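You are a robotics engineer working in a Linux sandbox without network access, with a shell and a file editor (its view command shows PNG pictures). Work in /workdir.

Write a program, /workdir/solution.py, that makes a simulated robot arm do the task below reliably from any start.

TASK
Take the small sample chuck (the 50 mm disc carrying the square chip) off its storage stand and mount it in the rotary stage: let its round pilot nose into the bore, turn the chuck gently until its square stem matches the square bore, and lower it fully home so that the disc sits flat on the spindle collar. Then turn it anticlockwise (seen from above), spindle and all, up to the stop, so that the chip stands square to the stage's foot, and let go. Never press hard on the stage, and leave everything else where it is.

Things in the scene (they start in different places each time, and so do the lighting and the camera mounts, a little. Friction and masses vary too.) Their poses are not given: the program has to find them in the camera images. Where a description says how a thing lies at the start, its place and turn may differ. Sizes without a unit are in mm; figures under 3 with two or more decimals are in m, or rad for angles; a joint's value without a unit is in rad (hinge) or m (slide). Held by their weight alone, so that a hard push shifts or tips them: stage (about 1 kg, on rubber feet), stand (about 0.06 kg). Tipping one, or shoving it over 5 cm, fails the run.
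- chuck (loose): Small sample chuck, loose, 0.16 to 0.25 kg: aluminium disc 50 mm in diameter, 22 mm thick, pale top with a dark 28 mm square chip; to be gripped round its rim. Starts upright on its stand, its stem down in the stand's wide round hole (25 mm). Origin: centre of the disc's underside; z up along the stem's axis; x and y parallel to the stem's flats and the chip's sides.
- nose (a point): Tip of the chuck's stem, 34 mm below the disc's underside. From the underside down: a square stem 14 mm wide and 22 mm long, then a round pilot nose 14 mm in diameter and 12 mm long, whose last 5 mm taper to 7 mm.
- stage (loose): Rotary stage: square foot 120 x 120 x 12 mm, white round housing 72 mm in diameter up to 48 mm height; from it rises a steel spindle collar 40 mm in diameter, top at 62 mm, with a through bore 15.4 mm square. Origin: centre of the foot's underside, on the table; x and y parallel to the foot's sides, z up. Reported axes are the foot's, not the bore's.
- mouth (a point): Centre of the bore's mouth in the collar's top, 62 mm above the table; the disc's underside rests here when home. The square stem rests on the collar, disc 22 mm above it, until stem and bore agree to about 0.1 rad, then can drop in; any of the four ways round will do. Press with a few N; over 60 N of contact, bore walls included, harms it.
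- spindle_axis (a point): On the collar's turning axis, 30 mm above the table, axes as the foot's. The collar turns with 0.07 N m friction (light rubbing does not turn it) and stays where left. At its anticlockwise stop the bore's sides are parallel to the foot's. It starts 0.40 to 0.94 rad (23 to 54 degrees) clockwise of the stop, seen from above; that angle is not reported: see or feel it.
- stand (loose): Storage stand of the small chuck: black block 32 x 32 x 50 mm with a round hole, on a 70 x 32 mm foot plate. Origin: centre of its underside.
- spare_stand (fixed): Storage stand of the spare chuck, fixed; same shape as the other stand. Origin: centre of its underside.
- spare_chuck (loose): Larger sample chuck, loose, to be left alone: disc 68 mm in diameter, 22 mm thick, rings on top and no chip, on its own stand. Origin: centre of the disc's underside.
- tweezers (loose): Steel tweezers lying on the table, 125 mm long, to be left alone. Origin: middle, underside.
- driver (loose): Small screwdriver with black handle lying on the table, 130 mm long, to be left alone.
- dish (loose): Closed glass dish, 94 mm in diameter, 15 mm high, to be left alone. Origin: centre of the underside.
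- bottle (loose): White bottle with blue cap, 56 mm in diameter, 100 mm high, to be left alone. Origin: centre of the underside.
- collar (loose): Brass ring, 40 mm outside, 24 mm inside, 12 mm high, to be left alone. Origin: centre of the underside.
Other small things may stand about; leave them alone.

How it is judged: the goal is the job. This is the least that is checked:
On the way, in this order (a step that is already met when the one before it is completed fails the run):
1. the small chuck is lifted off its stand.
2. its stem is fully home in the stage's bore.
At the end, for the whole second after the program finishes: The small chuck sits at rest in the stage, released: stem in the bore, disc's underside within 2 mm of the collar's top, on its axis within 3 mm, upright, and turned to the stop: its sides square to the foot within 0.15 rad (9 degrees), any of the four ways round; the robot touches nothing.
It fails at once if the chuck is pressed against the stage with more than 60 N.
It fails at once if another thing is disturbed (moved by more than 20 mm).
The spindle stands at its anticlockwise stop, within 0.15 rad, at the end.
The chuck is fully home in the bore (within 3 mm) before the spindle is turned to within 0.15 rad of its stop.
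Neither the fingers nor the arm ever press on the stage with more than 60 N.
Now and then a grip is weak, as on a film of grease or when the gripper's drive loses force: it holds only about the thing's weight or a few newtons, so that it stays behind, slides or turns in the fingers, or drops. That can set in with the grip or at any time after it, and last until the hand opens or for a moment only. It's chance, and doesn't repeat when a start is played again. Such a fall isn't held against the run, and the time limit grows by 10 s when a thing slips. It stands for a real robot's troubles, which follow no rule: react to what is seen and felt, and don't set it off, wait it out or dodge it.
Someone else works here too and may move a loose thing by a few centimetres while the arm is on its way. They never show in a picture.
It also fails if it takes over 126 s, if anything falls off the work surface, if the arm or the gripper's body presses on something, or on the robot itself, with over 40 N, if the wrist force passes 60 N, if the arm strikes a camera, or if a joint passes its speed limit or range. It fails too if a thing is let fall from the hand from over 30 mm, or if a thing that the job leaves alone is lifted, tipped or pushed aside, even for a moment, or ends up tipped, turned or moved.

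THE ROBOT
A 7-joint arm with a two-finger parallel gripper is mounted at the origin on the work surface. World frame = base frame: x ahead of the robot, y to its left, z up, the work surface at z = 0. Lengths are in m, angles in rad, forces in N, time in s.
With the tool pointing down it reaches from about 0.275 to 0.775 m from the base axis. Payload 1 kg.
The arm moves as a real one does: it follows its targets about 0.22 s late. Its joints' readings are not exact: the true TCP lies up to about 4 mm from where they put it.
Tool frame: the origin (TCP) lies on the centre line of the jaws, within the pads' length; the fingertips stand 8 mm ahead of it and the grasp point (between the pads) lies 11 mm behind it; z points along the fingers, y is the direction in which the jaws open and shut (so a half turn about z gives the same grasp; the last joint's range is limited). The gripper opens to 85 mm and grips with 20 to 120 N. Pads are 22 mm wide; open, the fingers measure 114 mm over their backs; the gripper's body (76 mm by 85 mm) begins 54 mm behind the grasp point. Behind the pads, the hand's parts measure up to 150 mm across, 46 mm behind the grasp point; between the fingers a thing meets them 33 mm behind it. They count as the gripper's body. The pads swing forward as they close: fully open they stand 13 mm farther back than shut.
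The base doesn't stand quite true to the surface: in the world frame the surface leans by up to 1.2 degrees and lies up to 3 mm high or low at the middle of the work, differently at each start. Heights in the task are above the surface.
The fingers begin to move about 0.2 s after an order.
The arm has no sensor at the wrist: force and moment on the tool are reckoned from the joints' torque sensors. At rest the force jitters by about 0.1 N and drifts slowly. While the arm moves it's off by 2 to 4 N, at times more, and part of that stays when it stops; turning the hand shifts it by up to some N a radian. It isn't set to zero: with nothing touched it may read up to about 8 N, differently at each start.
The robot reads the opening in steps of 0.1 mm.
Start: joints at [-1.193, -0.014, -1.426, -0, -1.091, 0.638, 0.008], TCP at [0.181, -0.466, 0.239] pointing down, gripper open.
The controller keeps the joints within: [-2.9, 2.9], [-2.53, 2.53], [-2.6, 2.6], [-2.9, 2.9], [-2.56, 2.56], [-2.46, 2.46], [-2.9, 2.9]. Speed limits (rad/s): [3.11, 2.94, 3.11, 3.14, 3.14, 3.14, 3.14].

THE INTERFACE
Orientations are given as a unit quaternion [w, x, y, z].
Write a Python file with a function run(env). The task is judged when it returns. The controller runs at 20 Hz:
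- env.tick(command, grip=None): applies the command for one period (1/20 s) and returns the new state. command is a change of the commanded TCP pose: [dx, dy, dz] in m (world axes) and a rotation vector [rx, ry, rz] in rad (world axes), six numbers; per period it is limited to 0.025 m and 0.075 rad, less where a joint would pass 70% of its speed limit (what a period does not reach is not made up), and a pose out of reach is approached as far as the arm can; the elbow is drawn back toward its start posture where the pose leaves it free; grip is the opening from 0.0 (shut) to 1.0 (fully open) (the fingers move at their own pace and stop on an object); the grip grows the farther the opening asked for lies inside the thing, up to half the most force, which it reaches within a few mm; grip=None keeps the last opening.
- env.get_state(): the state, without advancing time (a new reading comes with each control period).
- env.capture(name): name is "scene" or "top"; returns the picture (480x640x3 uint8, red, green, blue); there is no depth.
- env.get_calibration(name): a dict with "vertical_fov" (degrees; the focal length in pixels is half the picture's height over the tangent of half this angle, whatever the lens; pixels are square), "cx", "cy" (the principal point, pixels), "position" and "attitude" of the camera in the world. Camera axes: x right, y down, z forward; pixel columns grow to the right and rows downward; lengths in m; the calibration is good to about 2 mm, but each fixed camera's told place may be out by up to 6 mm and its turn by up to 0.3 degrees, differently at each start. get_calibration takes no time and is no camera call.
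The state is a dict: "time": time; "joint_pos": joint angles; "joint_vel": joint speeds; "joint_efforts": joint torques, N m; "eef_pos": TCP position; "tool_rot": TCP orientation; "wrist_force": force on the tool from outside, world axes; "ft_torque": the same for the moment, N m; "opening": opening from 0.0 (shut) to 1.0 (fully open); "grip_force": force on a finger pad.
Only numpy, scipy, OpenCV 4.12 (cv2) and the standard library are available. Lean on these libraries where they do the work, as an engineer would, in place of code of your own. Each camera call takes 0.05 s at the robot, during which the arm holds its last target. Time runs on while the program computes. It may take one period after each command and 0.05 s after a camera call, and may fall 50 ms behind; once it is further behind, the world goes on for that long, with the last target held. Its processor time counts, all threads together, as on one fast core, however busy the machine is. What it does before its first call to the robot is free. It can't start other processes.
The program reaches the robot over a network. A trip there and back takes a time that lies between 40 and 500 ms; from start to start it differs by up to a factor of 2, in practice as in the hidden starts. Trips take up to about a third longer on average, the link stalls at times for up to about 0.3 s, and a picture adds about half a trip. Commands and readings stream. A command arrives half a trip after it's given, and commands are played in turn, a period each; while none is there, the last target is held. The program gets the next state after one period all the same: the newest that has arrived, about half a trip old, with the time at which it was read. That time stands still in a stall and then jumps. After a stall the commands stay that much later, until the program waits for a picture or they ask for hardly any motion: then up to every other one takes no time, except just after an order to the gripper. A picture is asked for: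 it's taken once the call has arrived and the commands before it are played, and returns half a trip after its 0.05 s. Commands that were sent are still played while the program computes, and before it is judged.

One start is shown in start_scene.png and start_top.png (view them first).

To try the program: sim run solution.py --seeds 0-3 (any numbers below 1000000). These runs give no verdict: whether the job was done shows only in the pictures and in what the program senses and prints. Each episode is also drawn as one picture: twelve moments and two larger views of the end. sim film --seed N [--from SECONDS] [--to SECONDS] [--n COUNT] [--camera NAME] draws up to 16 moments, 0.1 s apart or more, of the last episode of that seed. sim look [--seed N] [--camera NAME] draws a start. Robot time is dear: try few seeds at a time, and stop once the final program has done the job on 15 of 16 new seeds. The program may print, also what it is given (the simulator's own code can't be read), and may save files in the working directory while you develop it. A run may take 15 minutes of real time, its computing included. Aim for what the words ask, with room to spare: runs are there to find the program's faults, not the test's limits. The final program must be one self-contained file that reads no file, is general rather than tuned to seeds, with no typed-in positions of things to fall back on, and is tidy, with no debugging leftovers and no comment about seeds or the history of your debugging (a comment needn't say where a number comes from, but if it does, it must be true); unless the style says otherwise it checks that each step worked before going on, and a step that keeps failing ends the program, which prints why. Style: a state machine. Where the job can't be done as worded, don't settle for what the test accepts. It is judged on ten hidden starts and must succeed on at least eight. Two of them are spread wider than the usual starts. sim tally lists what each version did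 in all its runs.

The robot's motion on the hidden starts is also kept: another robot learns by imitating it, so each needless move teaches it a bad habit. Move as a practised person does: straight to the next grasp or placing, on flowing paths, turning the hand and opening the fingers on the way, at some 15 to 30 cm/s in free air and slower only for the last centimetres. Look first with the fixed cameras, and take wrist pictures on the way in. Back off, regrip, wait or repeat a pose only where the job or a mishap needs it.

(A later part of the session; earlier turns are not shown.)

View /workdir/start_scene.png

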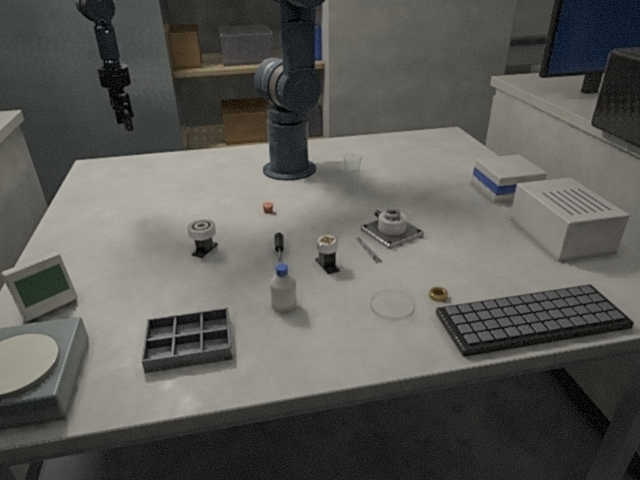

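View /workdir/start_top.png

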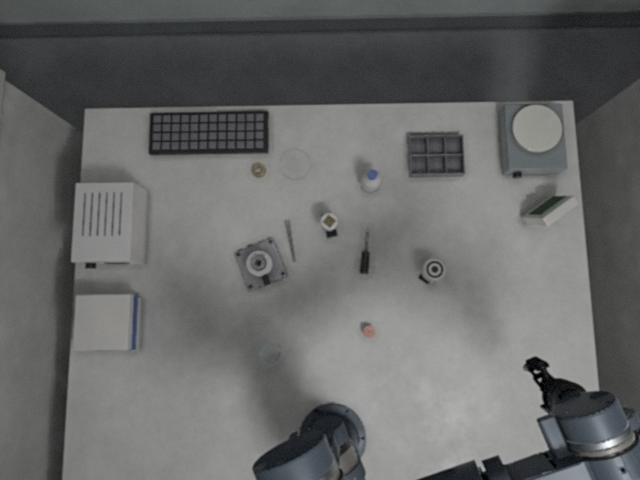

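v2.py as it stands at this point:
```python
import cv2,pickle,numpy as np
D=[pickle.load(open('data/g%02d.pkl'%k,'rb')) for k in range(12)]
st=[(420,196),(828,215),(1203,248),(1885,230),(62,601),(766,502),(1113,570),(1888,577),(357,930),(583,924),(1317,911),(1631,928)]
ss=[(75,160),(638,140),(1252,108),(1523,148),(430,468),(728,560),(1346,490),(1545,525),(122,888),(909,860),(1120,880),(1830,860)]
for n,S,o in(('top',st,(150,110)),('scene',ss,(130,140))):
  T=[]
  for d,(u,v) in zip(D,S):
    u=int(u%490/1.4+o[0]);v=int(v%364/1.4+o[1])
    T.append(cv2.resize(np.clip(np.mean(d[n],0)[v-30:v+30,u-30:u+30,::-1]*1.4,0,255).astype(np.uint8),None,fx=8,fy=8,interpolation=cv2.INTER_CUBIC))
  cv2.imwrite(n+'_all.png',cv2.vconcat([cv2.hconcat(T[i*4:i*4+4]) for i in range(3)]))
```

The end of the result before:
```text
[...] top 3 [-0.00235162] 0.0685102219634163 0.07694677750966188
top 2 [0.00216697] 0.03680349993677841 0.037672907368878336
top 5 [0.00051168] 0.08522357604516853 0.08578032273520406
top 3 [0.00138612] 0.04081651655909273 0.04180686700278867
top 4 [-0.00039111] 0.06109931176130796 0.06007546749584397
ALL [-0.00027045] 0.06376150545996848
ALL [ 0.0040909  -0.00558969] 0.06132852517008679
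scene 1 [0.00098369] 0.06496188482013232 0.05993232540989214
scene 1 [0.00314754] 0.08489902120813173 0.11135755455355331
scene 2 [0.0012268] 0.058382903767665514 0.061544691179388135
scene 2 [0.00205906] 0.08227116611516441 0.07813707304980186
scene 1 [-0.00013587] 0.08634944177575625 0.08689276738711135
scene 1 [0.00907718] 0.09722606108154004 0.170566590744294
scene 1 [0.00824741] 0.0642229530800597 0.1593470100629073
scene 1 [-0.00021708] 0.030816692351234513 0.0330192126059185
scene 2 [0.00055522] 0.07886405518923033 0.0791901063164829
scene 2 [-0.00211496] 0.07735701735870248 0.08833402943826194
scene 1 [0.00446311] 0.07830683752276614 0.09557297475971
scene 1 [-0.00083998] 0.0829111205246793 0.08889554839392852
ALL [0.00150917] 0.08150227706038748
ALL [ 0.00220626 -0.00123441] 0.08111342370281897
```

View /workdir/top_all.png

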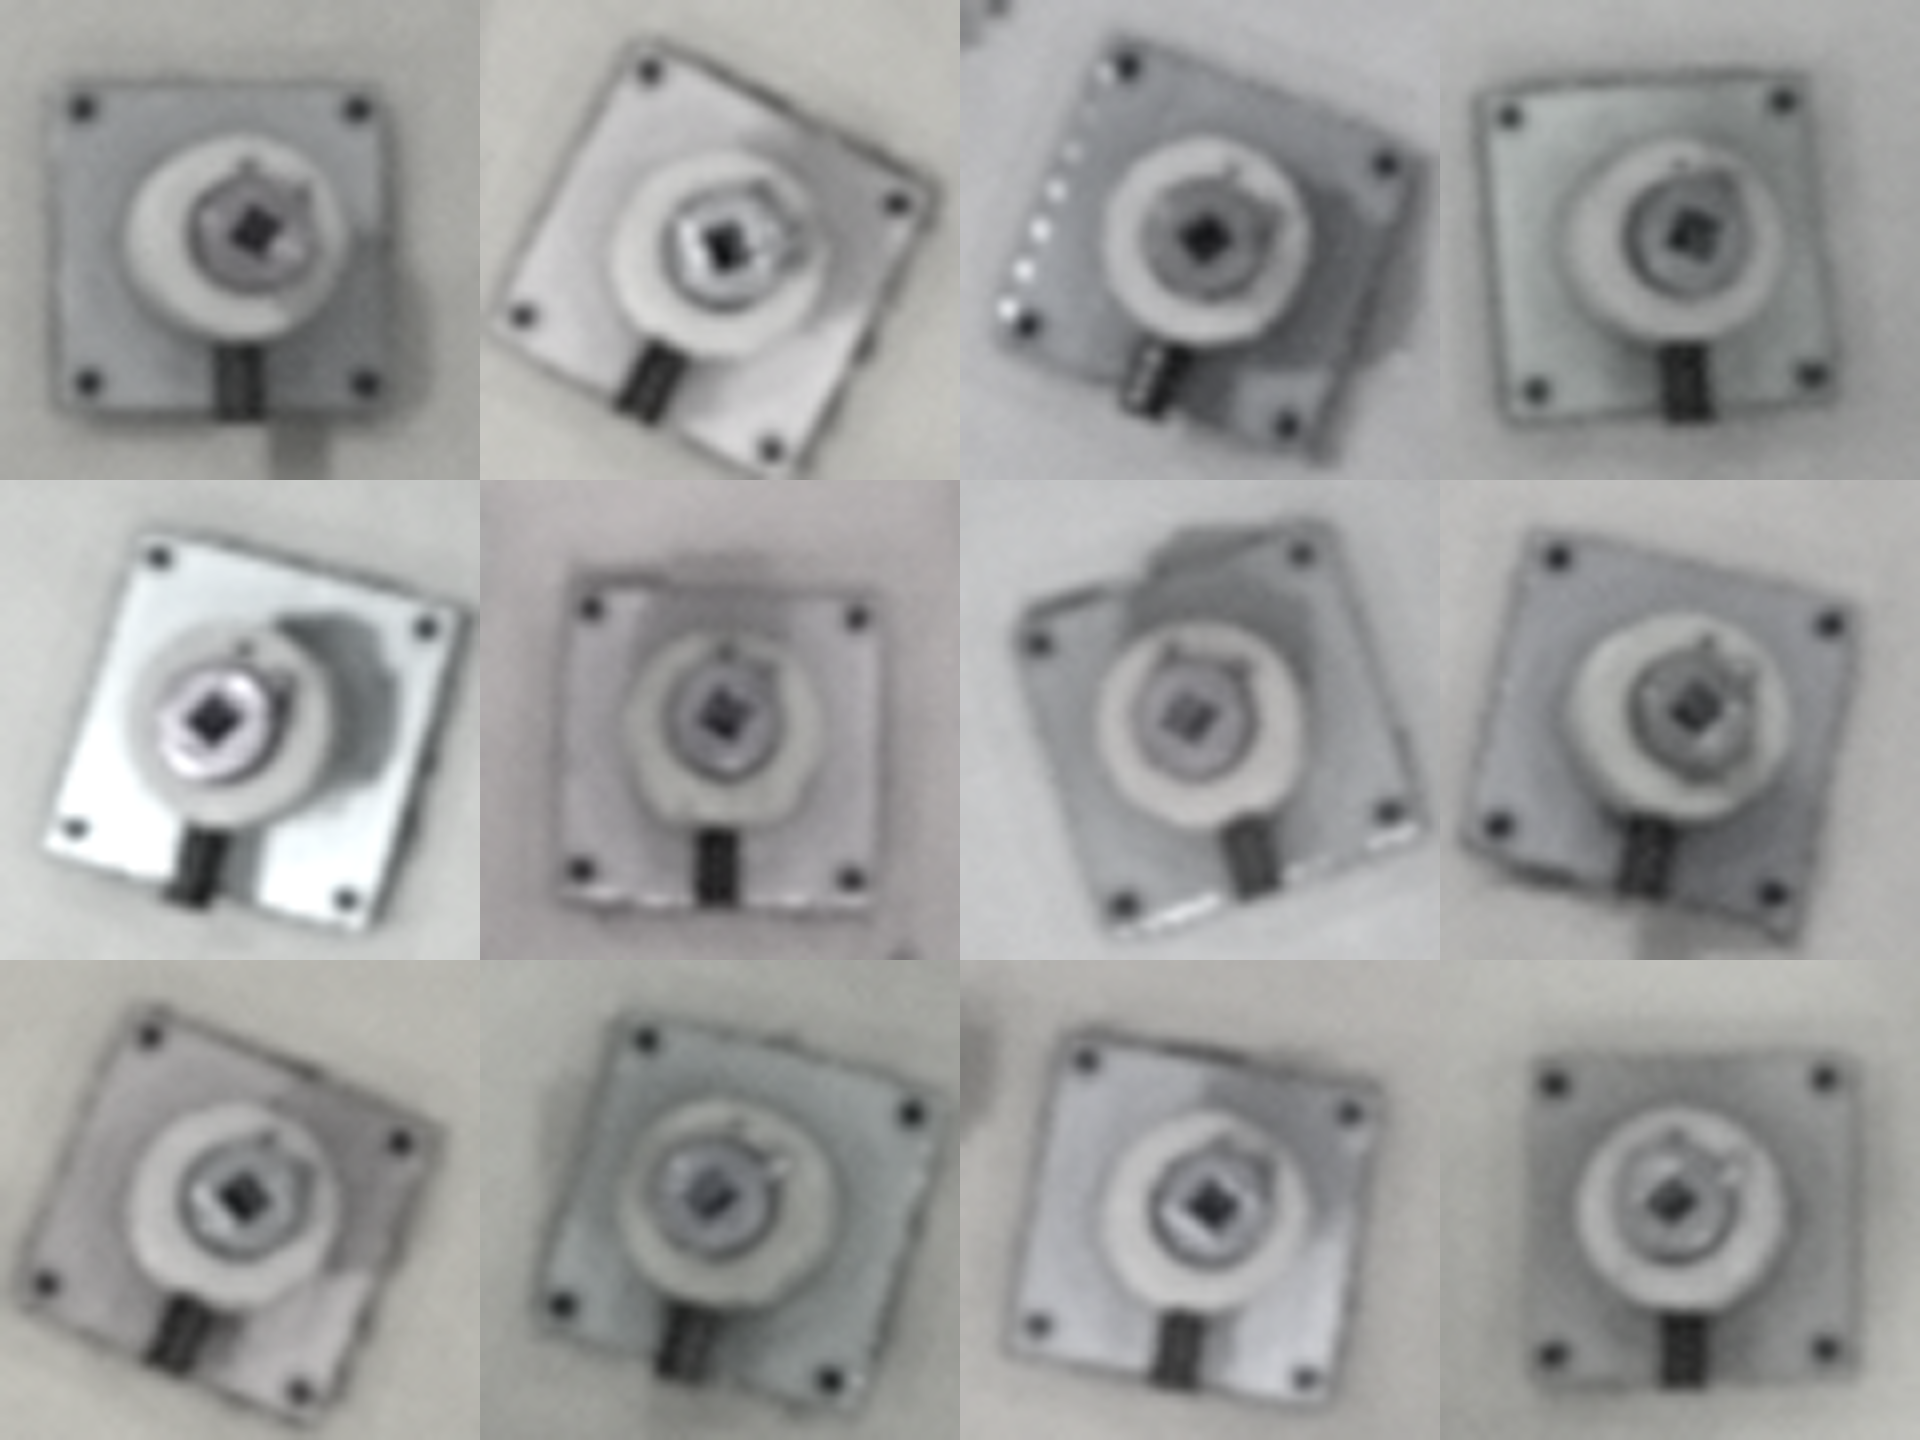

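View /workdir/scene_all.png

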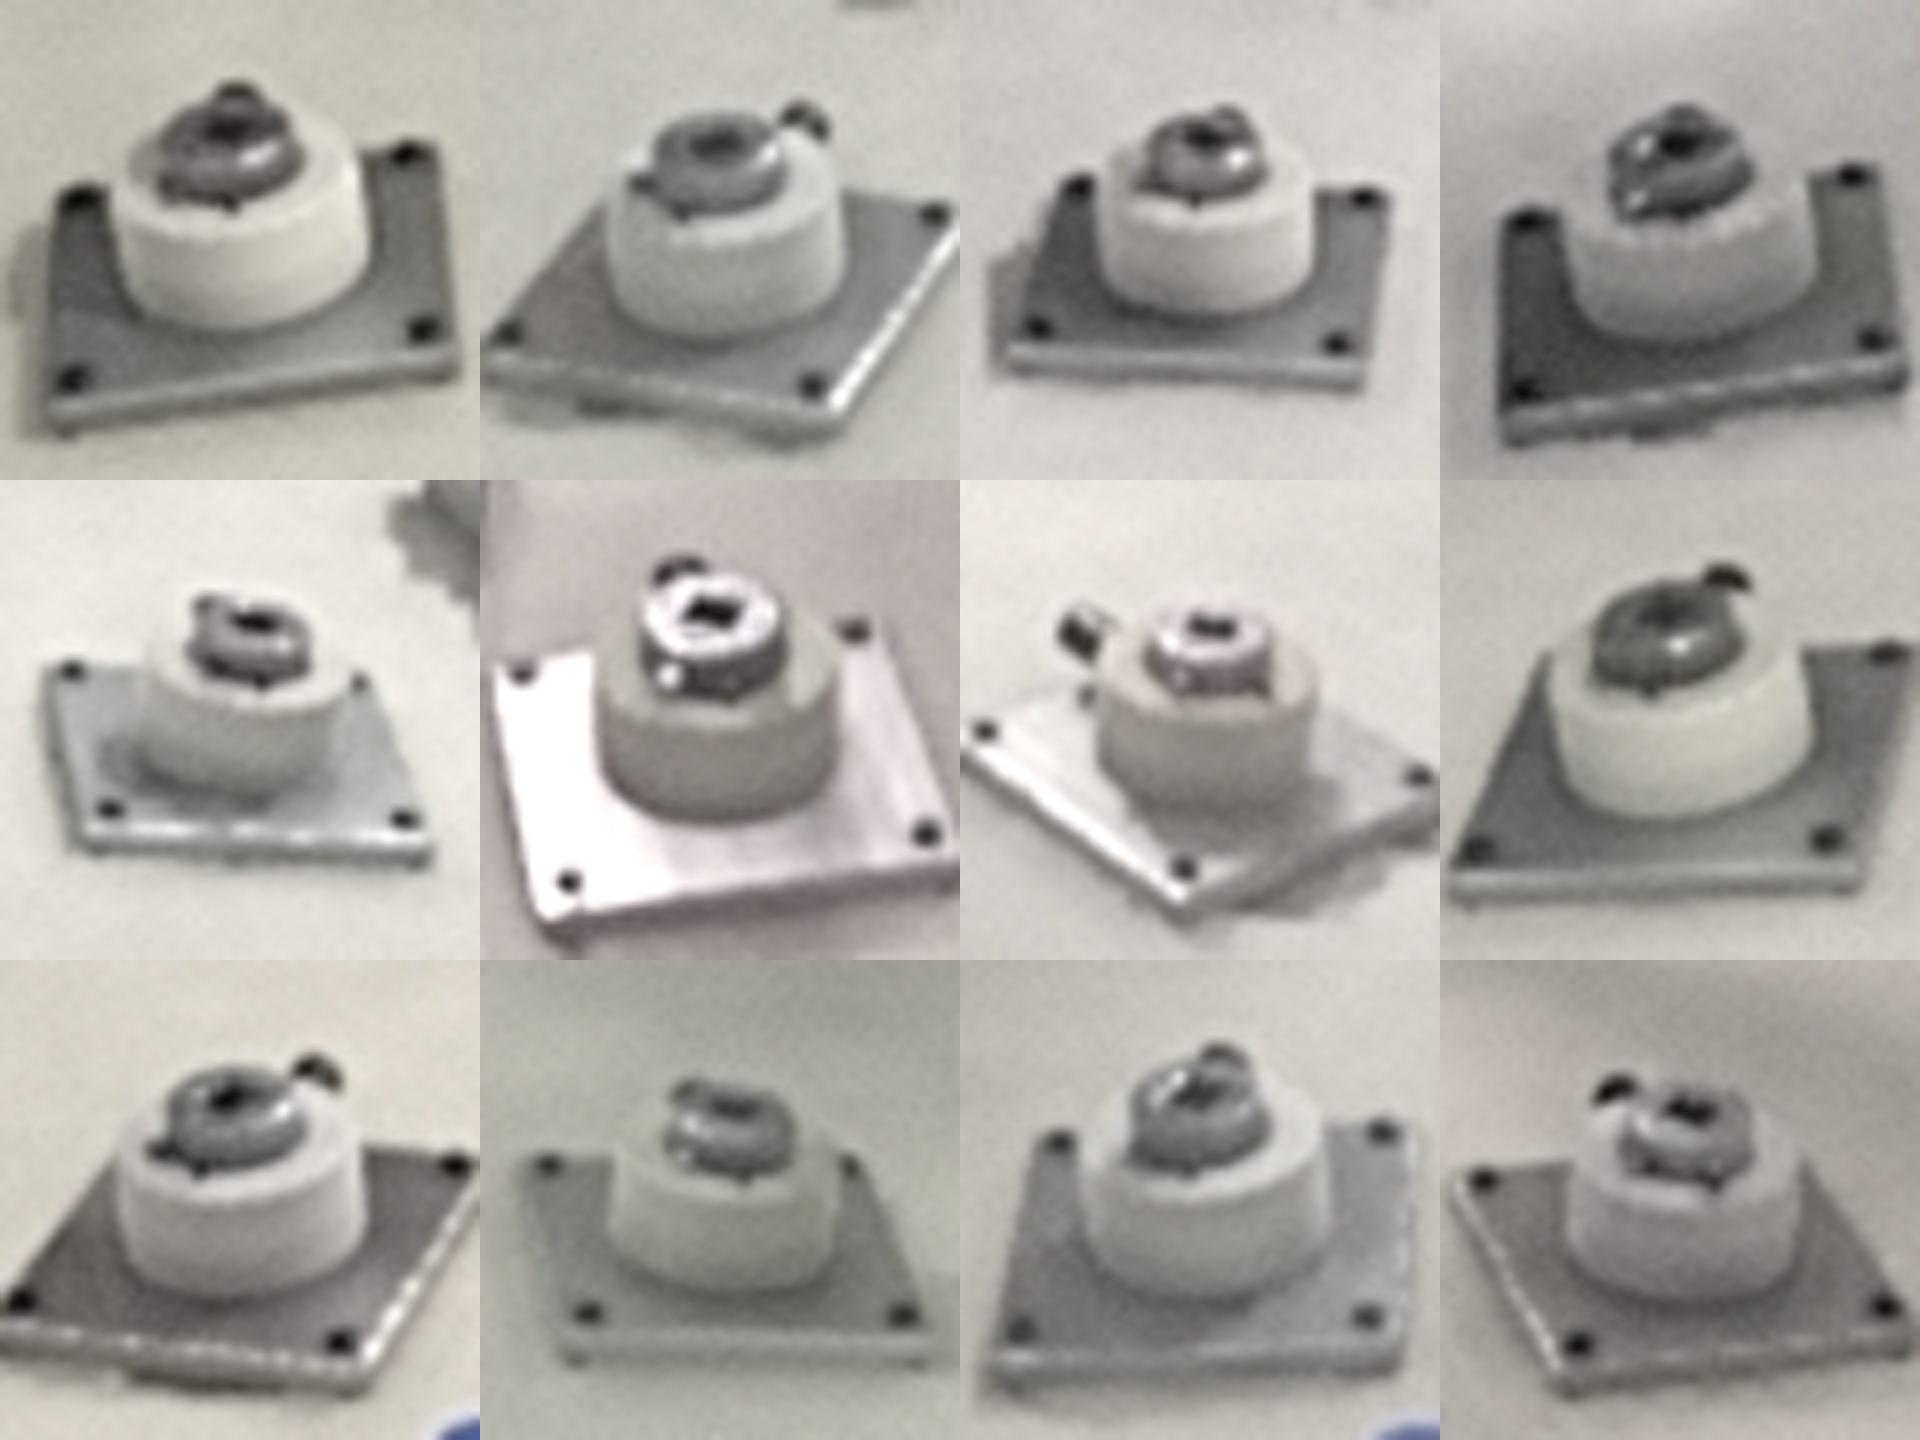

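```bash
cd /workdir; cat > v2.py <<'E'
import cv2,pickle,numpy as np
D=[pickle.load(open('data/g%02d.pkl'%k,'rb')) for k in range(12)]
st=[(125,224),(677,241),(1337,267),(1543,255),(244,545),(824,586),(1240,516),(1682,537),(274,944),(875,944),(1252,902),(1798,989)]
ss=[(385,92),(793,102),(1110,108),(1877,90),(261,508),(643,505),(1223,533),(1791,502),(215,862),(589,884),(1200,865),(1636,840)]
O=[]
for n,S,o in(('top',st,(150,110)),('scene',ss,(130,140))):
  T=[]
  for d,(u,v) in zip(D,S):
    u=int(u%490/1.4+o[0]);v=int(v%364/1.4+o[1])
    T.append(cv2.resize(np.clip(d[n][0][v-20:v+20,u-20:u+20,::-1]*1.3,0,255).astype(np.uint8),None,fx=8,fy=8,interpolation=cv2.INTER_CUBIC))
  O+=[cv2.hconcat(T[i*6:i*6+6]) for i in range(2)]
cv2.imwrite('z.png',cv2.vconcat(O))
E
python3 v2.py
```

View /workdir/z.png

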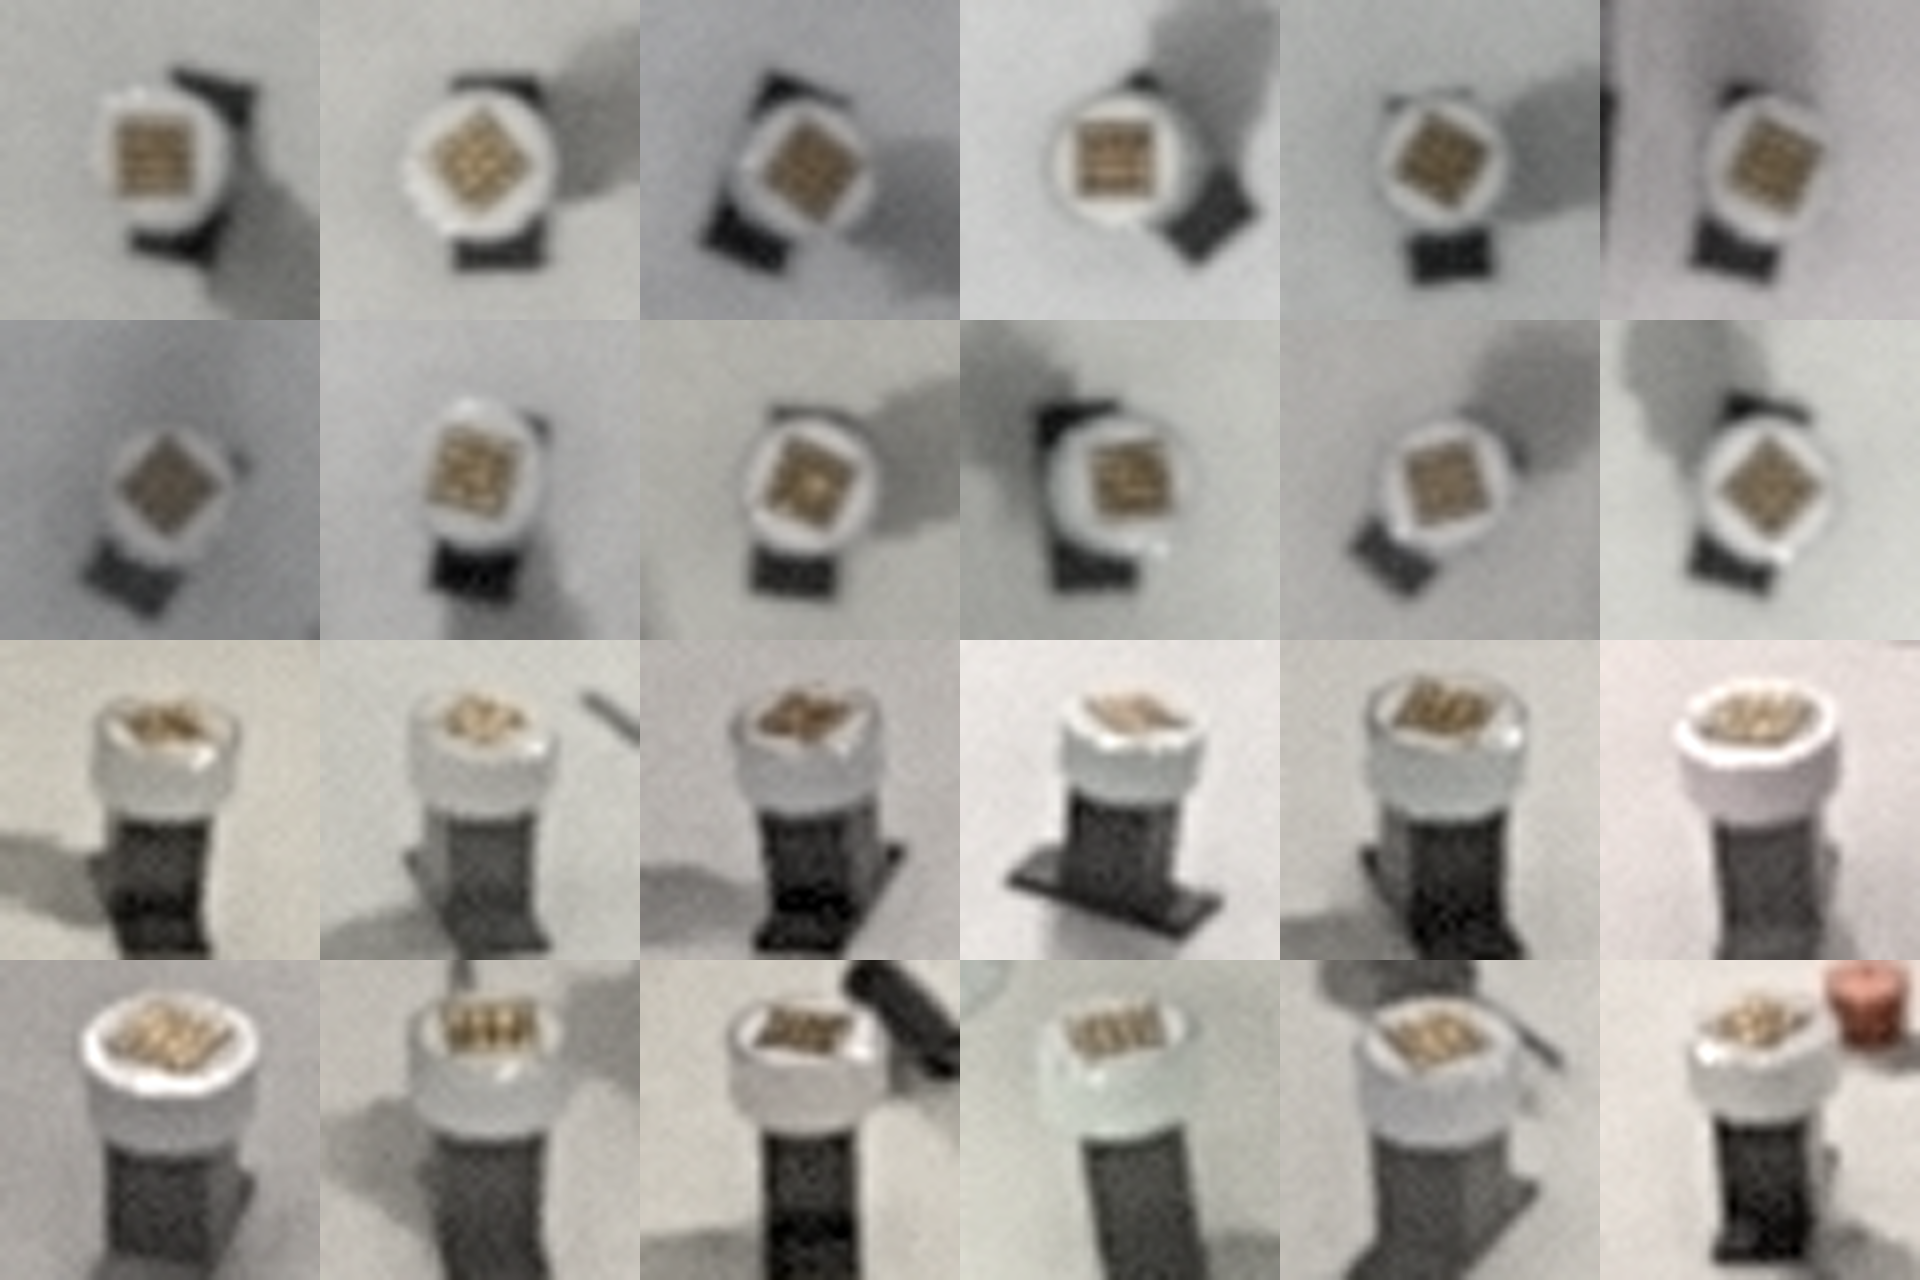

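```bash
cd /workdir; cat > vis.py <<'E'
import numpy as np
import cv2
from scipy.spatial.transform import Rotation

cv2.setNumThreads(1)
MM = 1e-3
UP = np.array([0.0, 0.0, 1.0])
QUARTER = np.pi / 2


def from_quat(q):
    return Rotation.from_quat([q[1], q[2], q[3], q[0]]).as_matrix()


def rot_z(a):
    c, s = np.cos(a), np.sin(a)
    return np.array([[c, -s, 0.0], [s, c, 0.0], [0.0, 0.0, 1.0]])


def wrap(a, period):
    return (a + period / 2) % period - period / 2


class Camera:
    def __init__(self, cal):
        self.f = 240 / np.tan(np.radians(cal["vertical_fov"]) / 2)
        self.c = np.array([cal["cx"], cal["cy"]])
        self.pos = np.array(cal["position"], float)
        self.rot = from_quat(cal["attitude"])

    def project(self, points):
        q = (points - self.pos) @ self.rot
        return self.c + self.f * q[..., :2] / q[..., 2:]

    def at_height(self, pixels, z):
        xy = (np.asarray(pixels, float) - self.c) / self.f
        ray = np.concatenate([xy, np.ones_like(xy[..., :1])], -1) @ self.rot.T
        return self.pos + ray * (z - self.pos[2]) / ray[..., 2:]


def disc(radius, *heights, n=20):
    a = np.arange(n) * 2 * np.pi / n
    r = radius * 2 / (1 + np.cos(np.pi / n))
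    return MM * np.array([[r * np.cos(t), r * np.sin(t), z] for z in heights for t in a])


def box(x, y, *heights):
    return MM * np.array([[i * x / 2, j * y / 2, z] for z in heights for i in (-1, 1) for j in (-1, 1)])


class Patch:
    """A piece of a picture, explained as flat-coloured convex shapes painted over each other."""

    def __init__(self, image, outline, margin, blur):
        lo = np.maximum(np.floor(outline.min(0) - margin - 3), 0).astype(int)
        hi = np.minimum(np.ceil(outline.max(0) + margin + 4), image.shape[1::-1]).astype(int)
        self.blur, self.lo = blur, lo
        self.shape = (hi[1] - lo[1], hi[0] - lo[0])
        v, u = np.indices(self.shape)
        self.grid = np.stack([u.ravel(), v.ravel()]).astype(np.float32)
        self.used = self.distance(outline) < margin
        self.colours = image[lo[1]:hi[1], lo[0]:hi[0]].reshape(-1, 3)[self.used].astype(float)
        self.slope = (self.grid.T[self.used] - self.grid.mean(1)) / 20

    def distance(self, pixels):
        hull = cv2.convexHull((pixels - self.lo).astype(np.float32))[:, 0]
        edge = np.roll(hull, -1, 0) - hull
        normal = edge[:, ::-1] * np.float32([1, -1]) / (np.hypot(*edge.T)[:, None] + 1e-9)
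        return (normal @ self.grid - (normal * hull).sum(1)[:, None]).max(0)

    def basis(self, layers):
        free = np.ones(self.grid.shape[1], np.float32)
        planes = []
        for shapes in reversed(layers):
            cover = np.clip(0.5 - np.min([self.distance(s) for s in shapes], 0), 0, 1)
            planes.append(cover * free)
            free = free * (1 - cover)
        stack = np.stack([free] + planes[::-1], -1).reshape(*self.shape, -1)
        stack = cv2.GaussianBlur(stack, (0, 0), self.blur).reshape(len(free), -1)[self.used]
        return np.hstack([stack, stack[:, :1] * self.slope])

    def misfit(self, layers, weight=1.0):
        a = self.basis(layers)
        aw = a * weight
        self.paint = np.linalg.solve(aw.T @ a + 1e-3 * np.eye(a.shape[1]), aw.T @ self.colours)
        return self.colours - a @ self.paint

    def fit(self, model, start, steps, rounds=7):
        """Robust Gauss-Newton; returns the parameters and the share of the variance explained."""
        p, steps, weight = np.array(start, float), np.array(steps), np.ones((len(self.colours), 1))
        for _ in range(rounds):
            r = self.misfit(model(p), weight)
            jac = np.stack([((self.misfit(model(p + d), weight) - r) * np.sqrt(weight)).ravel() for d in np.diag(steps)], 1)
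            move = np.linalg.solve(jac.T @ jac + np.eye(len(p)), -jac.T @ (r * np.sqrt(weight)).ravel())
            p += steps * np.clip(move, -10, 10)
            size = (r ** 2).mean(1, keepdims=True)
            weight = 1 / (1 + size / (6 * np.median(size) + 25))
            if np.abs(move).max() < 0.15:
                break
        r = self.misfit(model(p), weight)
        self.res = r
        return p, 1 - r.var() / self.colours.var(0).mean()
E
cat > vis2.py <<'E'
from vis import *
BLUR=0.9
SCREWS = box(96, 96, 13)

def sample(image, pixels):
    p = pixels.reshape(-1, 1, 2).astype(np.float32)
    out = [cv2.remap(image, q, None, cv2.INTER_LINEAR, borderMode=cv2.BORDER_REPLICATE) for q in np.array_split(p, len(p) // 30000 + 1)]
    return np.concatenate(out).reshape(pixels.shape[:-1] + image.shape[2:])

def dark_spots(image, size):
    g = np.log(image.astype(np.float32).mean(2) + 20)
    return cv2.GaussianBlur(g, (0, 0), 2 * size) - cv2.GaussianBlur(g, (0, 0), size)

def peaks(score, cam, z, count):
    v, u = np.nonzero((score == cv2.dilate(score, np.ones((7, 7)))) & (score > 0))
    p = cam.at_height(np.stack([u, v], 1), z)
    r = np.hypot(p[:, 0], p[:, 1])
    order = np.argsort(-score[v, u])
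    return p[order[((r > 0.22) & (r < 0.82) & (p[:, 0] > 0))[order]][:count]]

def find_stage(image, cam):
    spots = dark_spots(image, 1.0)
    mouths = peaks(dark_spots(image, 1.8), cam, 0.062, 150)
    yaws = np.arange(0, QUARTER, 0.04)
    screws = np.array([(SCREWS - 0.062 * UP) @ rot_z(a).T for a in yaws])
    s = np.sort(sample(cv2.dilate(spots, np.ones((3, 3)))*.5+.5*spots, cam.project(mouths[:, None, None] + screws)), -1)
    score = s[..., 0] + s[..., 1]
    grey = image.astype(np.float32).mean(2)
    ring = sample(grey, cam.project(mouths[:, None] + disc(31, -14)))
    collar = sample(grey, cam.project(mouths[:, None] + disc(15, 0)))
    core = sample(grey, cam.project(mouths))
    ok = (np.percentile(ring,25,axis=1) > 1.2 * core) & (np.percentile(collar,10,axis=1) > 1.1 * core)
    score = score*ok[:,None]
    i, j = np.unravel_index(score.argmax(), score.shape)
    return mouths[i], yaws[j], np.sort(score.max(1))[::-1][:3]

def find_chip(image, cam):
    f = image.astype(np.float32)
    total = f.sum(2) + 30
    yellow = (f[..., 0] + f[..., 1] - 2 * f[..., 2]) / total - 2 * np.abs(f[..., 0] - 0.35*f[...,2] - 0.65*f[..., 1]*1.0)*0
    score = cv2.GaussianBlur(yellow, (0, 0), 2) - cv2.GaussianBlur(yellow, (0, 0), 8)
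    return peaks(score, cam, 0.072, 5)

def fit_square(image, cam, centre, side, radius):
    patch = Patch(image, cam.project(centre + disc(radius, 0)), 0, BLUR)
    model = lambda p: [[cam.project(centre + box(side, side, 0) @ rot_z(p[2]).T) + p[:2]]]
    yaw = min(np.arange(0, QUARTER, QUARTER/4), key=lambda a: patch.misfit(model([0, 0, a])).var())
    p, q = patch.fit(model, [0, 0, yaw], [.1, .1, .02])
    return cam.at_height(cam.project(centre) + p[:2], centre[2]), p[2], q, patch

def spot_centre(image,cam,pt):
    patch = Patch(image, cam.project(pt + disc(8.5, 0)), .5, BLUR)
    p,q=patch.fit(lambda p:[[cam.project(pt+disc(4,0,n=10))+p]],[0,0],[.1,.1])
    return cam.project(pt)+p,q

if __name__=='__main__':
  import pickle,time
  np.set_printoptions(precision=4,suppress=True,linewidth=200)
  for k in range(12):
    d=pickle.load(open('data/g%02d.pkl'%k,'rb'));cam=Camera(d['top_cal']);print(k)
    for im in d['top']:
        t=time.time()
        m,y,s=find_stage(im,cam)
        m,b,q,_=fit_square(im,cam,m,15.4,15);m,b,q,_=fit_square(im,cam,m,15.4,15)
        P=np.array([cam.at_height(spot_centre(im,cam,m-.062*UP+w)[0],.013) for w in SCREWS@rot_z(y).T])
        z=(P-P.mean(0))@[1,1j,0];w=SCREWS@[1,1j,0];g=(z/w).mean();y=np.angle(g)
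        print('  stage',m,s,'bore %.3f q %.2f'%(wrap(b-y+.67,QUARTER)-.67,q),'yaw %.3f sc %.3f'%(wrap(y,QUARTER),abs(g)),(P.mean(0)-m)[:2]*1e3)
        out=[]
        for c in find_chip(im,cam):
            c,a,q,pa=fit_square(im,cam,c,28,22);c,a,q,pa=fit_square(im,cam,c,28,22);out.append((q,c,a,pa.paint[:2].ravel().round()))
        out.sort(key=lambda o:-o[0]);print('   chip',out[0],np.array([o[0] for o in out[1:]]),time.time()-t)
E
OMP_NUM_THREADS=1 python3 vis2.py | sed 's/np.float64//g;s/array//g'
```

```text
0
  stage [ 0.5293 -0.3386  0.062 ] [0.2049 0.0532 0.0512] bore -0.506 q 0.86 yaw 0.013 sc 1.044 [ 1.0603 -1.523 ]
   chip ((0.9646564427065542), ([0.4571, 0.2563, 0.072 ]), (0.05464963883841836), ([139., 138., 136.,  85.,  76.,  62.])) [0.6935 0.4974 0.3713 0.2762] 0.09241080284118652
  stage [ 0.5295 -0.3386  0.062 ] [0.2668 0.0374 0.0372] bore -0.499 q 0.86 yaw 0.013 sc 1.044 [ 0.782  -1.4872]
   chip ((0.9642456847596532), ([0.4571, 0.2563, 0.072 ]), (0.05029069198058489), ([139., 139., 136.,  85.,  75.,  62.])) [0.7059 0.5391 0.4035 0.2747] 0.08470988273620605
  stage [ 0.5297 -0.3387  0.062 ] [0.2667 0.0447 0.0371] bore -0.511 q 0.86 yaw 0.013 sc 1.044 [ 0.667  -1.3996]
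   chip ((0.9611888530912419), ([0.457 , 0.2563, 0.072 ]), (0.05012237484583713), ([139., 138., 136.,  86.,  76.,  62.])) [0.6969 0.4704 0.4676 0.2703] 0.08071422576904297
1
  stage [ 0.5006 -0.1915  0.062 ] [0.2585 0.0966 0.052 ] bore -0.618 q 0.87 yaw -0.502 sc 1.039 [ 0.4711 -0.9624]
   chip ((0.9568758498693615), ([0.4519, 0.1069, 0.072 ]), (0.7032770625706992), ([156., 155., 151., 106.,  96.,  77.])) [0.6249 0.567  0.5377 0.2078] 0.08254075050354004
  stage [ 0.5007 -0.1916  0.062 ] [0.2532 0.0917 0.0805] bore -0.610 q 0.86 yaw -0.503 sc 1.039 [ 0.3846 -0.8654]
   chip ((0.9567278263531642), ([0.4519, 0.1068, 0.072 ]), (0.7088739326574941), ([156., 155., 151., 106.,  96.,  77.])) [0.6358 0.6149 0.5409 0.1676] 0.08427882194519043
  stage [ 0.5005 -0.1915  0.062 ] [0.2531 0.0997 0.0304] bore -0.524 q 0.86 yaw -0.502 sc 1.039 [ 0.5186 -0.9036]
   chip ((0.951760815860045), ([0.4519, 0.1069, 0.072 ]), (0.7006476077347547), ([155., 154., 151., 107.,  96.,  78.])) [0.6125 0.5776 0.4987 0.1869] 0.08304953575134277
2
  stage [0.4387 0.0346 0.062 ] [0.3179 0.0855 0.0505] bore -0.484 q 0.97 yaw -0.348 sc 1.042 [0.2079 0.5786]
   chip ((0.9475982736077452), ([ 0.402 , -0.2336,  0.072 ]), (0.9510876421439607), ([122., 122., 122.,  72.,  63.,  53.])) [0.8733 0.7513 0.6989 0.4077] 0.08563804626464844
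  stage [0.4389 0.0347 0.062 ] [0.3172 0.1222 0.055 ] bore -0.548 q 0.97 yaw -0.347 sc 1.043 [0.0769 0.4005]
   chip ((0.945237485383533), ([ 0.402 , -0.2336,  0.072 ]), (0.9423275769920771), ([121., 121., 122.,  72.,  63.,  52.])) [0.699  0.6719 0.5103 0.3953] 0.08439207077026367
  stage [0.4388 0.0346 0.062 ] [0.322  0.0748 0.0536] bore -0.482 q 0.98 yaw -0.348 sc 1.043 [0.0244 0.6182]
   chip ((0.9443442207539158), ([ 0.402 , -0.2336,  0.072 ]), (0.9471091880332577), ([121., 121., 122.,  72.,  63.,  53.])) [0.7122 0.6108 0.5192 0.3896] 0.08431077003479004
3
  stage [ 0.4653 -0.3329  0.062 ] [0.3044 0.071  0.0661] bore -0.424 q 0.95 yaw 0.042 sc 1.036 [-1.318  -0.6073]
   chip ((0.9218029862243979), ([0.4266, 0.3521, 0.072 ]), (0.01415104418604227), ([154., 155., 152.,  94.,  83.,  70.])) [0.7262 0.7251 0.6689 0.515 ] 0.07910776138305664
  stage [ 0.4652 -0.3329  0.062 ] [0.3136 0.0735 0.0681] bore -0.419 q 0.95 yaw 0.041 sc 1.036 [-1.1864 -0.5883]
   chip ((0.9247799863794217), ([0.4267, 0.3521, 0.072 ]), (0.00836651830490066), ([154., 155., 152.,  94.,  83.,  69.])) [0.6987 0.6953 0.6707 0.5974] 0.08159852027893066
  stage [ 0.4651 -0.3328  0.062 ] [0.3219 0.0821 0.0587] bore -0.409 q 0.94 yaw 0.042 sc 1.037 [-1.1219 -0.5939]
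   chip ((0.9261065425834968), ([0.4266, 0.352 , 0.072 ]), (0.01471578815286665), ([155., 155., 152.,  94.,  83.,  70.])) [0.6939 0.692  0.684  0.6279] 0.08362603187561035
4
  stage [0.4549 0.3686 0.062 ] [0.2475 0.0585 0.0537] bore -0.537 q 0.97 yaw -0.272 sc 1.050 [0.0337 0.8875]
   chip ((0.9309216257541086), ([ 0.5587, -0.0028,  0.072 ]), (1.017021202755998), ([132., 133., 132.,  72.,  65.,  53.])) [0.7161 0.5499 0.3759 0.2103] 0.08339476585388184
  stage [0.4549 0.3686 0.062 ] [0.2474 0.0672 0.0475] bore -0.526 q 0.96 yaw -0.272 sc 1.050 [0.0017 0.8525]
   chip ((0.929902489058859), ([ 0.5588, -0.0027,  0.072 ]), (1.0246308008966543), ([131., 133., 132.,  72.,  65.,  53.])) [0.7311 0.687  0.583  0.4232] 0.08137130737304688
  stage [0.4549 0.3686 0.062 ] [0.2551 0.075  0.061 ] bore -0.521 q 0.97 yaw -0.272 sc 1.050 [-0.0184  0.8467]
   chip ((0.9265949156861004), ([ 0.5587, -0.0028,  0.072 ]), (1.028299375248771), ([132., 133., 132.,  72.,  65.,  53.])) [0.7244 0.5623 0.4165 0.2661] 0.08265209197998047
5
  stage [ 0.6643 -0.0514  0.062 ] [0.3204 0.1763 0.0509] bore -0.442 q 0.93 yaw -0.024 sc 1.037 [ 0.7328 -0.4155]
   chip ((0.9720312391739343), ([ 0.4893, -0.1699,  0.072 ]), (1.1184247157599911), ([133., 131., 130.,  78.,  70.,  57.])) [0.7441 0.6699 0.6454 0.6381] 0.08677387237548828
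  stage [ 0.6643 -0.0513  0.062 ] [0.3227 0.074  0.0316] bore -0.523 q 0.91 yaw -0.026 sc 1.034 [ 0.6221 -0.5636]
   chip ((0.968909161765866), ([ 0.4894, -0.1699,  0.072 ]), (1.1198037107248704), ([133., 131., 130.,  78.,  69.,  57.])) [0.7236 0.6883 0.6472 0.6415] 0.08350038528442383
  stage [ 0.6643 -0.0514  0.062 ] [0.3221 0.0803 0.0523] bore -0.474 q 0.93 yaw -0.023 sc 1.037 [ 0.5886 -0.492 ]
   chip ((0.9735203318562258), ([ 0.4893, -0.1699,  0.072 ]), (1.1127213362417188), ([133., 131., 130.,  78.,  70.,  57.])) [0.7257 0.6964 0.6473 0.6445] 0.08555173873901367
6
  stage [0.5226 0.2163 0.062 ] [0.211  0.0816 0.0752] bore -0.874 q 0.91 yaw 0.353 sc 1.044 [0.4461 0.3847]
   chip ((0.96079156485207), ([ 0.6314, -0.0401,  0.072 ]), (0.8428075373513696), ([114., 113., 113.,  65.,  60.,  53.])) [0.7239 0.721  0.6511 0.4766] 0.08520889282226562
  stage [0.5227 0.2162 0.062 ] [0.1824 0.0123 0.0119] bore -0.845 q 0.91 yaw 0.352 sc 1.042 [0.3284 0.5536]
   chip ((0.9560085792820638), ([ 0.6315, -0.04  ,  0.072 ]), (0.8004354529398574), ([113., 113., 113.,  65.,  60.,  53.])) [0.7633 0.7401 0.6553 0.4491] 0.0816812515258789
  stage [0.5227 0.2162 0.062 ] [0.183  0.0804 0.0146] bore -0.847 q 0.90 yaw 0.353 sc 1.042 [0.2156 0.5327]
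   chip ((0.9551044362008898), ([ 0.6314, -0.0399,  0.072 ]), (0.8519753820193399), ([114., 113., 113.,  65.,  60.,  53.])) [0.7458 0.7269 0.6406 0.5654] 0.08258438110351562
7
  stage [ 0.5141 -0.3302  0.062 ] [0.3348 0.0365 0.0282] bore -0.556 q 0.81 yaw -0.222 sc 1.035 [ 0.7496 -1.2253]
   chip ((0.9432482679433144), ([0.582 , 0.0844, 0.072 ]), (1.3266116629518458), ([136., 136., 134.,  91.,  82.,  67.])) [0.6972 0.5592 0.3479 0.2827] 0.08484840393066406
  stage [ 0.5141 -0.3302  0.062 ] [0.3356 0.1192 0.0652] bore -0.572 q 0.80 yaw -0.223 sc 1.035 [ 0.787  -1.2579]
   chip ((0.9460133715395516), ([0.5819, 0.0844, 0.072 ]), (1.3227856127179785), ([136., 136., 134.,  92.,  82.,  67.])) [0.8683 0.7295 0.5498 0.3622] 0.08297324180603027
  stage [ 0.5141 -0.3303  0.062 ] [0.3343 0.0345 0.0272] bore -0.572 q 0.81 yaw -0.223 sc 1.035 [ 0.6722 -1.1016]
   chip ((0.9471214753844635), ([0.5819, 0.0845, 0.072 ]), (1.329578968499017), ([136., 136., 134.,  92.,  82.,  67.])) [0.7445 0.503  0.3877 0.3778] 0.08208894729614258
8
  stage [ 0.5319 -0.2257  0.062 ] [0.2835 0.1134 0.0689] bore -0.518 q 0.92 yaw -0.435 sc 1.038 [-0.1994 -1.684 ]
   chip ((0.9188615429439859), ([ 0.5049, -0.0567,  0.072 ]), (1.114743709235621), ([145., 143., 142.,  82.,  73.,  59.])) [0.7994 0.614  0.5666 0.2821] 0.07985401153564453
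  stage [ 0.5317 -0.2257  0.062 ] [0.278  0.1019 0.0873] bore -0.503 q 0.92 yaw -0.436 sc 1.038 [ 0.0308 -1.6373]
   chip ((0.9107137951838695), ([ 0.5049, -0.0566,  0.072 ]), (1.112539212409935), ([145., 143., 142.,  82.,  73.,  59.])) [0.6296 0.5768 0.352  0.3235] 0.08046889305114746
  stage [ 0.5318 -0.2258  0.062 ] [0.2822 0.1192 0.1054] bore -0.507 q 0.92 yaw -0.435 sc 1.039 [-0.041  -1.5817]
   chip ((0.9175055900446013), ([ 0.5049, -0.0567,  0.072 ]), (1.1194335913244366), ([145., 144., 142.,  82.,  73.,  59.])) [0.627  0.5747 0.3749 0.2794] 0.08343696594238281
9
  stage [0.5312 0.2913 0.062 ] [0.2786 0.1043 0.0919] bore -0.594 q 0.88 yaw -0.248 sc 1.041 [0.6846 1.3376]
   chip ((0.9383462002132454), ([ 0.505 , -0.2976,  0.072 ]), (0.14993987030103478), ([139., 140., 138.,  81.,  73.,  59.])) [0.7419 0.6918 0.6343 0.2935] 0.07618951797485352
  stage [0.5313 0.2915 0.062 ] [0.2687 0.1206 0.0496] bore -0.532 q 0.88 yaw -0.247 sc 1.042 [0.5234 1.2024]
   chip ((0.9409318682300587), ([ 0.505 , -0.2976,  0.072 ]), (0.1421378271196817), ([139., 140., 138.,  81.,  72.,  59.])) [0.7333 0.6693 0.6071 0.5048] 0.07619810104370117
  stage [0.5313 0.2913 0.062 ] [0.2827 0.0955 0.0904] bore -0.577 q 0.88 yaw -0.248 sc 1.041 [0.5258 1.3868]
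   chip ((0.9404732618549572), ([ 0.505 , -0.2976,  0.072 ]), (0.15767765251638158), ([139., 140., 138.,  81.,  73.,  59.])) [0.7491 0.7453 0.6431 0.6232] 0.07543182373046875
10
  stage [ 0.549  -0.1994  0.062 ] [0.2425 0.073  0.0565] bore -0.648 q 0.89 yaw -0.168 sc 1.036 [-0.1945 -0.7285]
   chip ((0.9424613092683146), ([ 0.5629, -0.0659,  0.072 ]), (0.2834069737846253), ([143., 142., 142.,  86.,  77.,  67.])) [0.6863 0.6426 0.6279 0.6142] 0.07812047004699707
  stage [ 0.5489 -0.1997  0.062 ] [0.2426 0.0576 0.0287] bore -0.336 q 0.88 yaw -0.168 sc 1.036 [-0.0965 -0.4715]
   chip ((0.9410280487886302), ([ 0.5629, -0.0659,  0.072 ]), (0.2814192468930765), ([142., 141., 141.,  86.,  77.,  67.])) [0.7747 0.6724 0.6205 0.5889] 0.07824063301086426
  stage [ 0.549  -0.1996  0.062 ] [0.2408 0.0495 0.0437] bore -0.595 q 0.88 yaw -0.168 sc 1.037 [-0.1618 -0.5219]
   chip ((0.9446356817670262), ([ 0.563 , -0.0659,  0.072 ]), (0.2828723482357062), ([142., 142., 141.,  86.,  78.,  67.])) [0.7786 0.6784 0.6437 0.609 ] 0.07796621322631836
11
  stage [0.5276 0.187  0.062 ] [0.2842 0.1436 0.1087] bore -0.770 q 0.90 yaw 0.013 sc 1.038 [1.6346 1.063 ]
   chip ((0.938187223181457), ([ 0.4   , -0.1507,  0.072 ]), (0.7787039144713953), ([162., 161., 160.,  93.,  84.,  71.])) [0.7079 0.6448 0.622  0.4748] 0.0784919261932373
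  stage [0.5278 0.187  0.062 ] [0.2789 0.103  0.0875] bore -0.835 q 0.88 yaw 0.014 sc 1.038 [1.3074 1.1947]
   chip ((0.9357307520794813), ([ 0.4   , -0.1507,  0.072 ]), (0.7768457294024861), ([161., 161., 159.,  93.,  84.,  71.])) [0.7151 0.6251 0.6114 0.4174] 0.07724452018737793
  stage [0.5275 0.1869 0.062 ] [0.2758 0.0745 0.0723] bore -0.777 q 0.88 yaw 0.013 sc 1.038 [1.6466 1.2109]
   chip ((0.9389198008103098), ([ 0.3999, -0.1507,  0.072 ]), (0.7721329024486965), ([162., 162., 160.,  93.,  84.,  71.])) [0.714  0.6312 0.6139 0.3955] 0.07647085189819336
```

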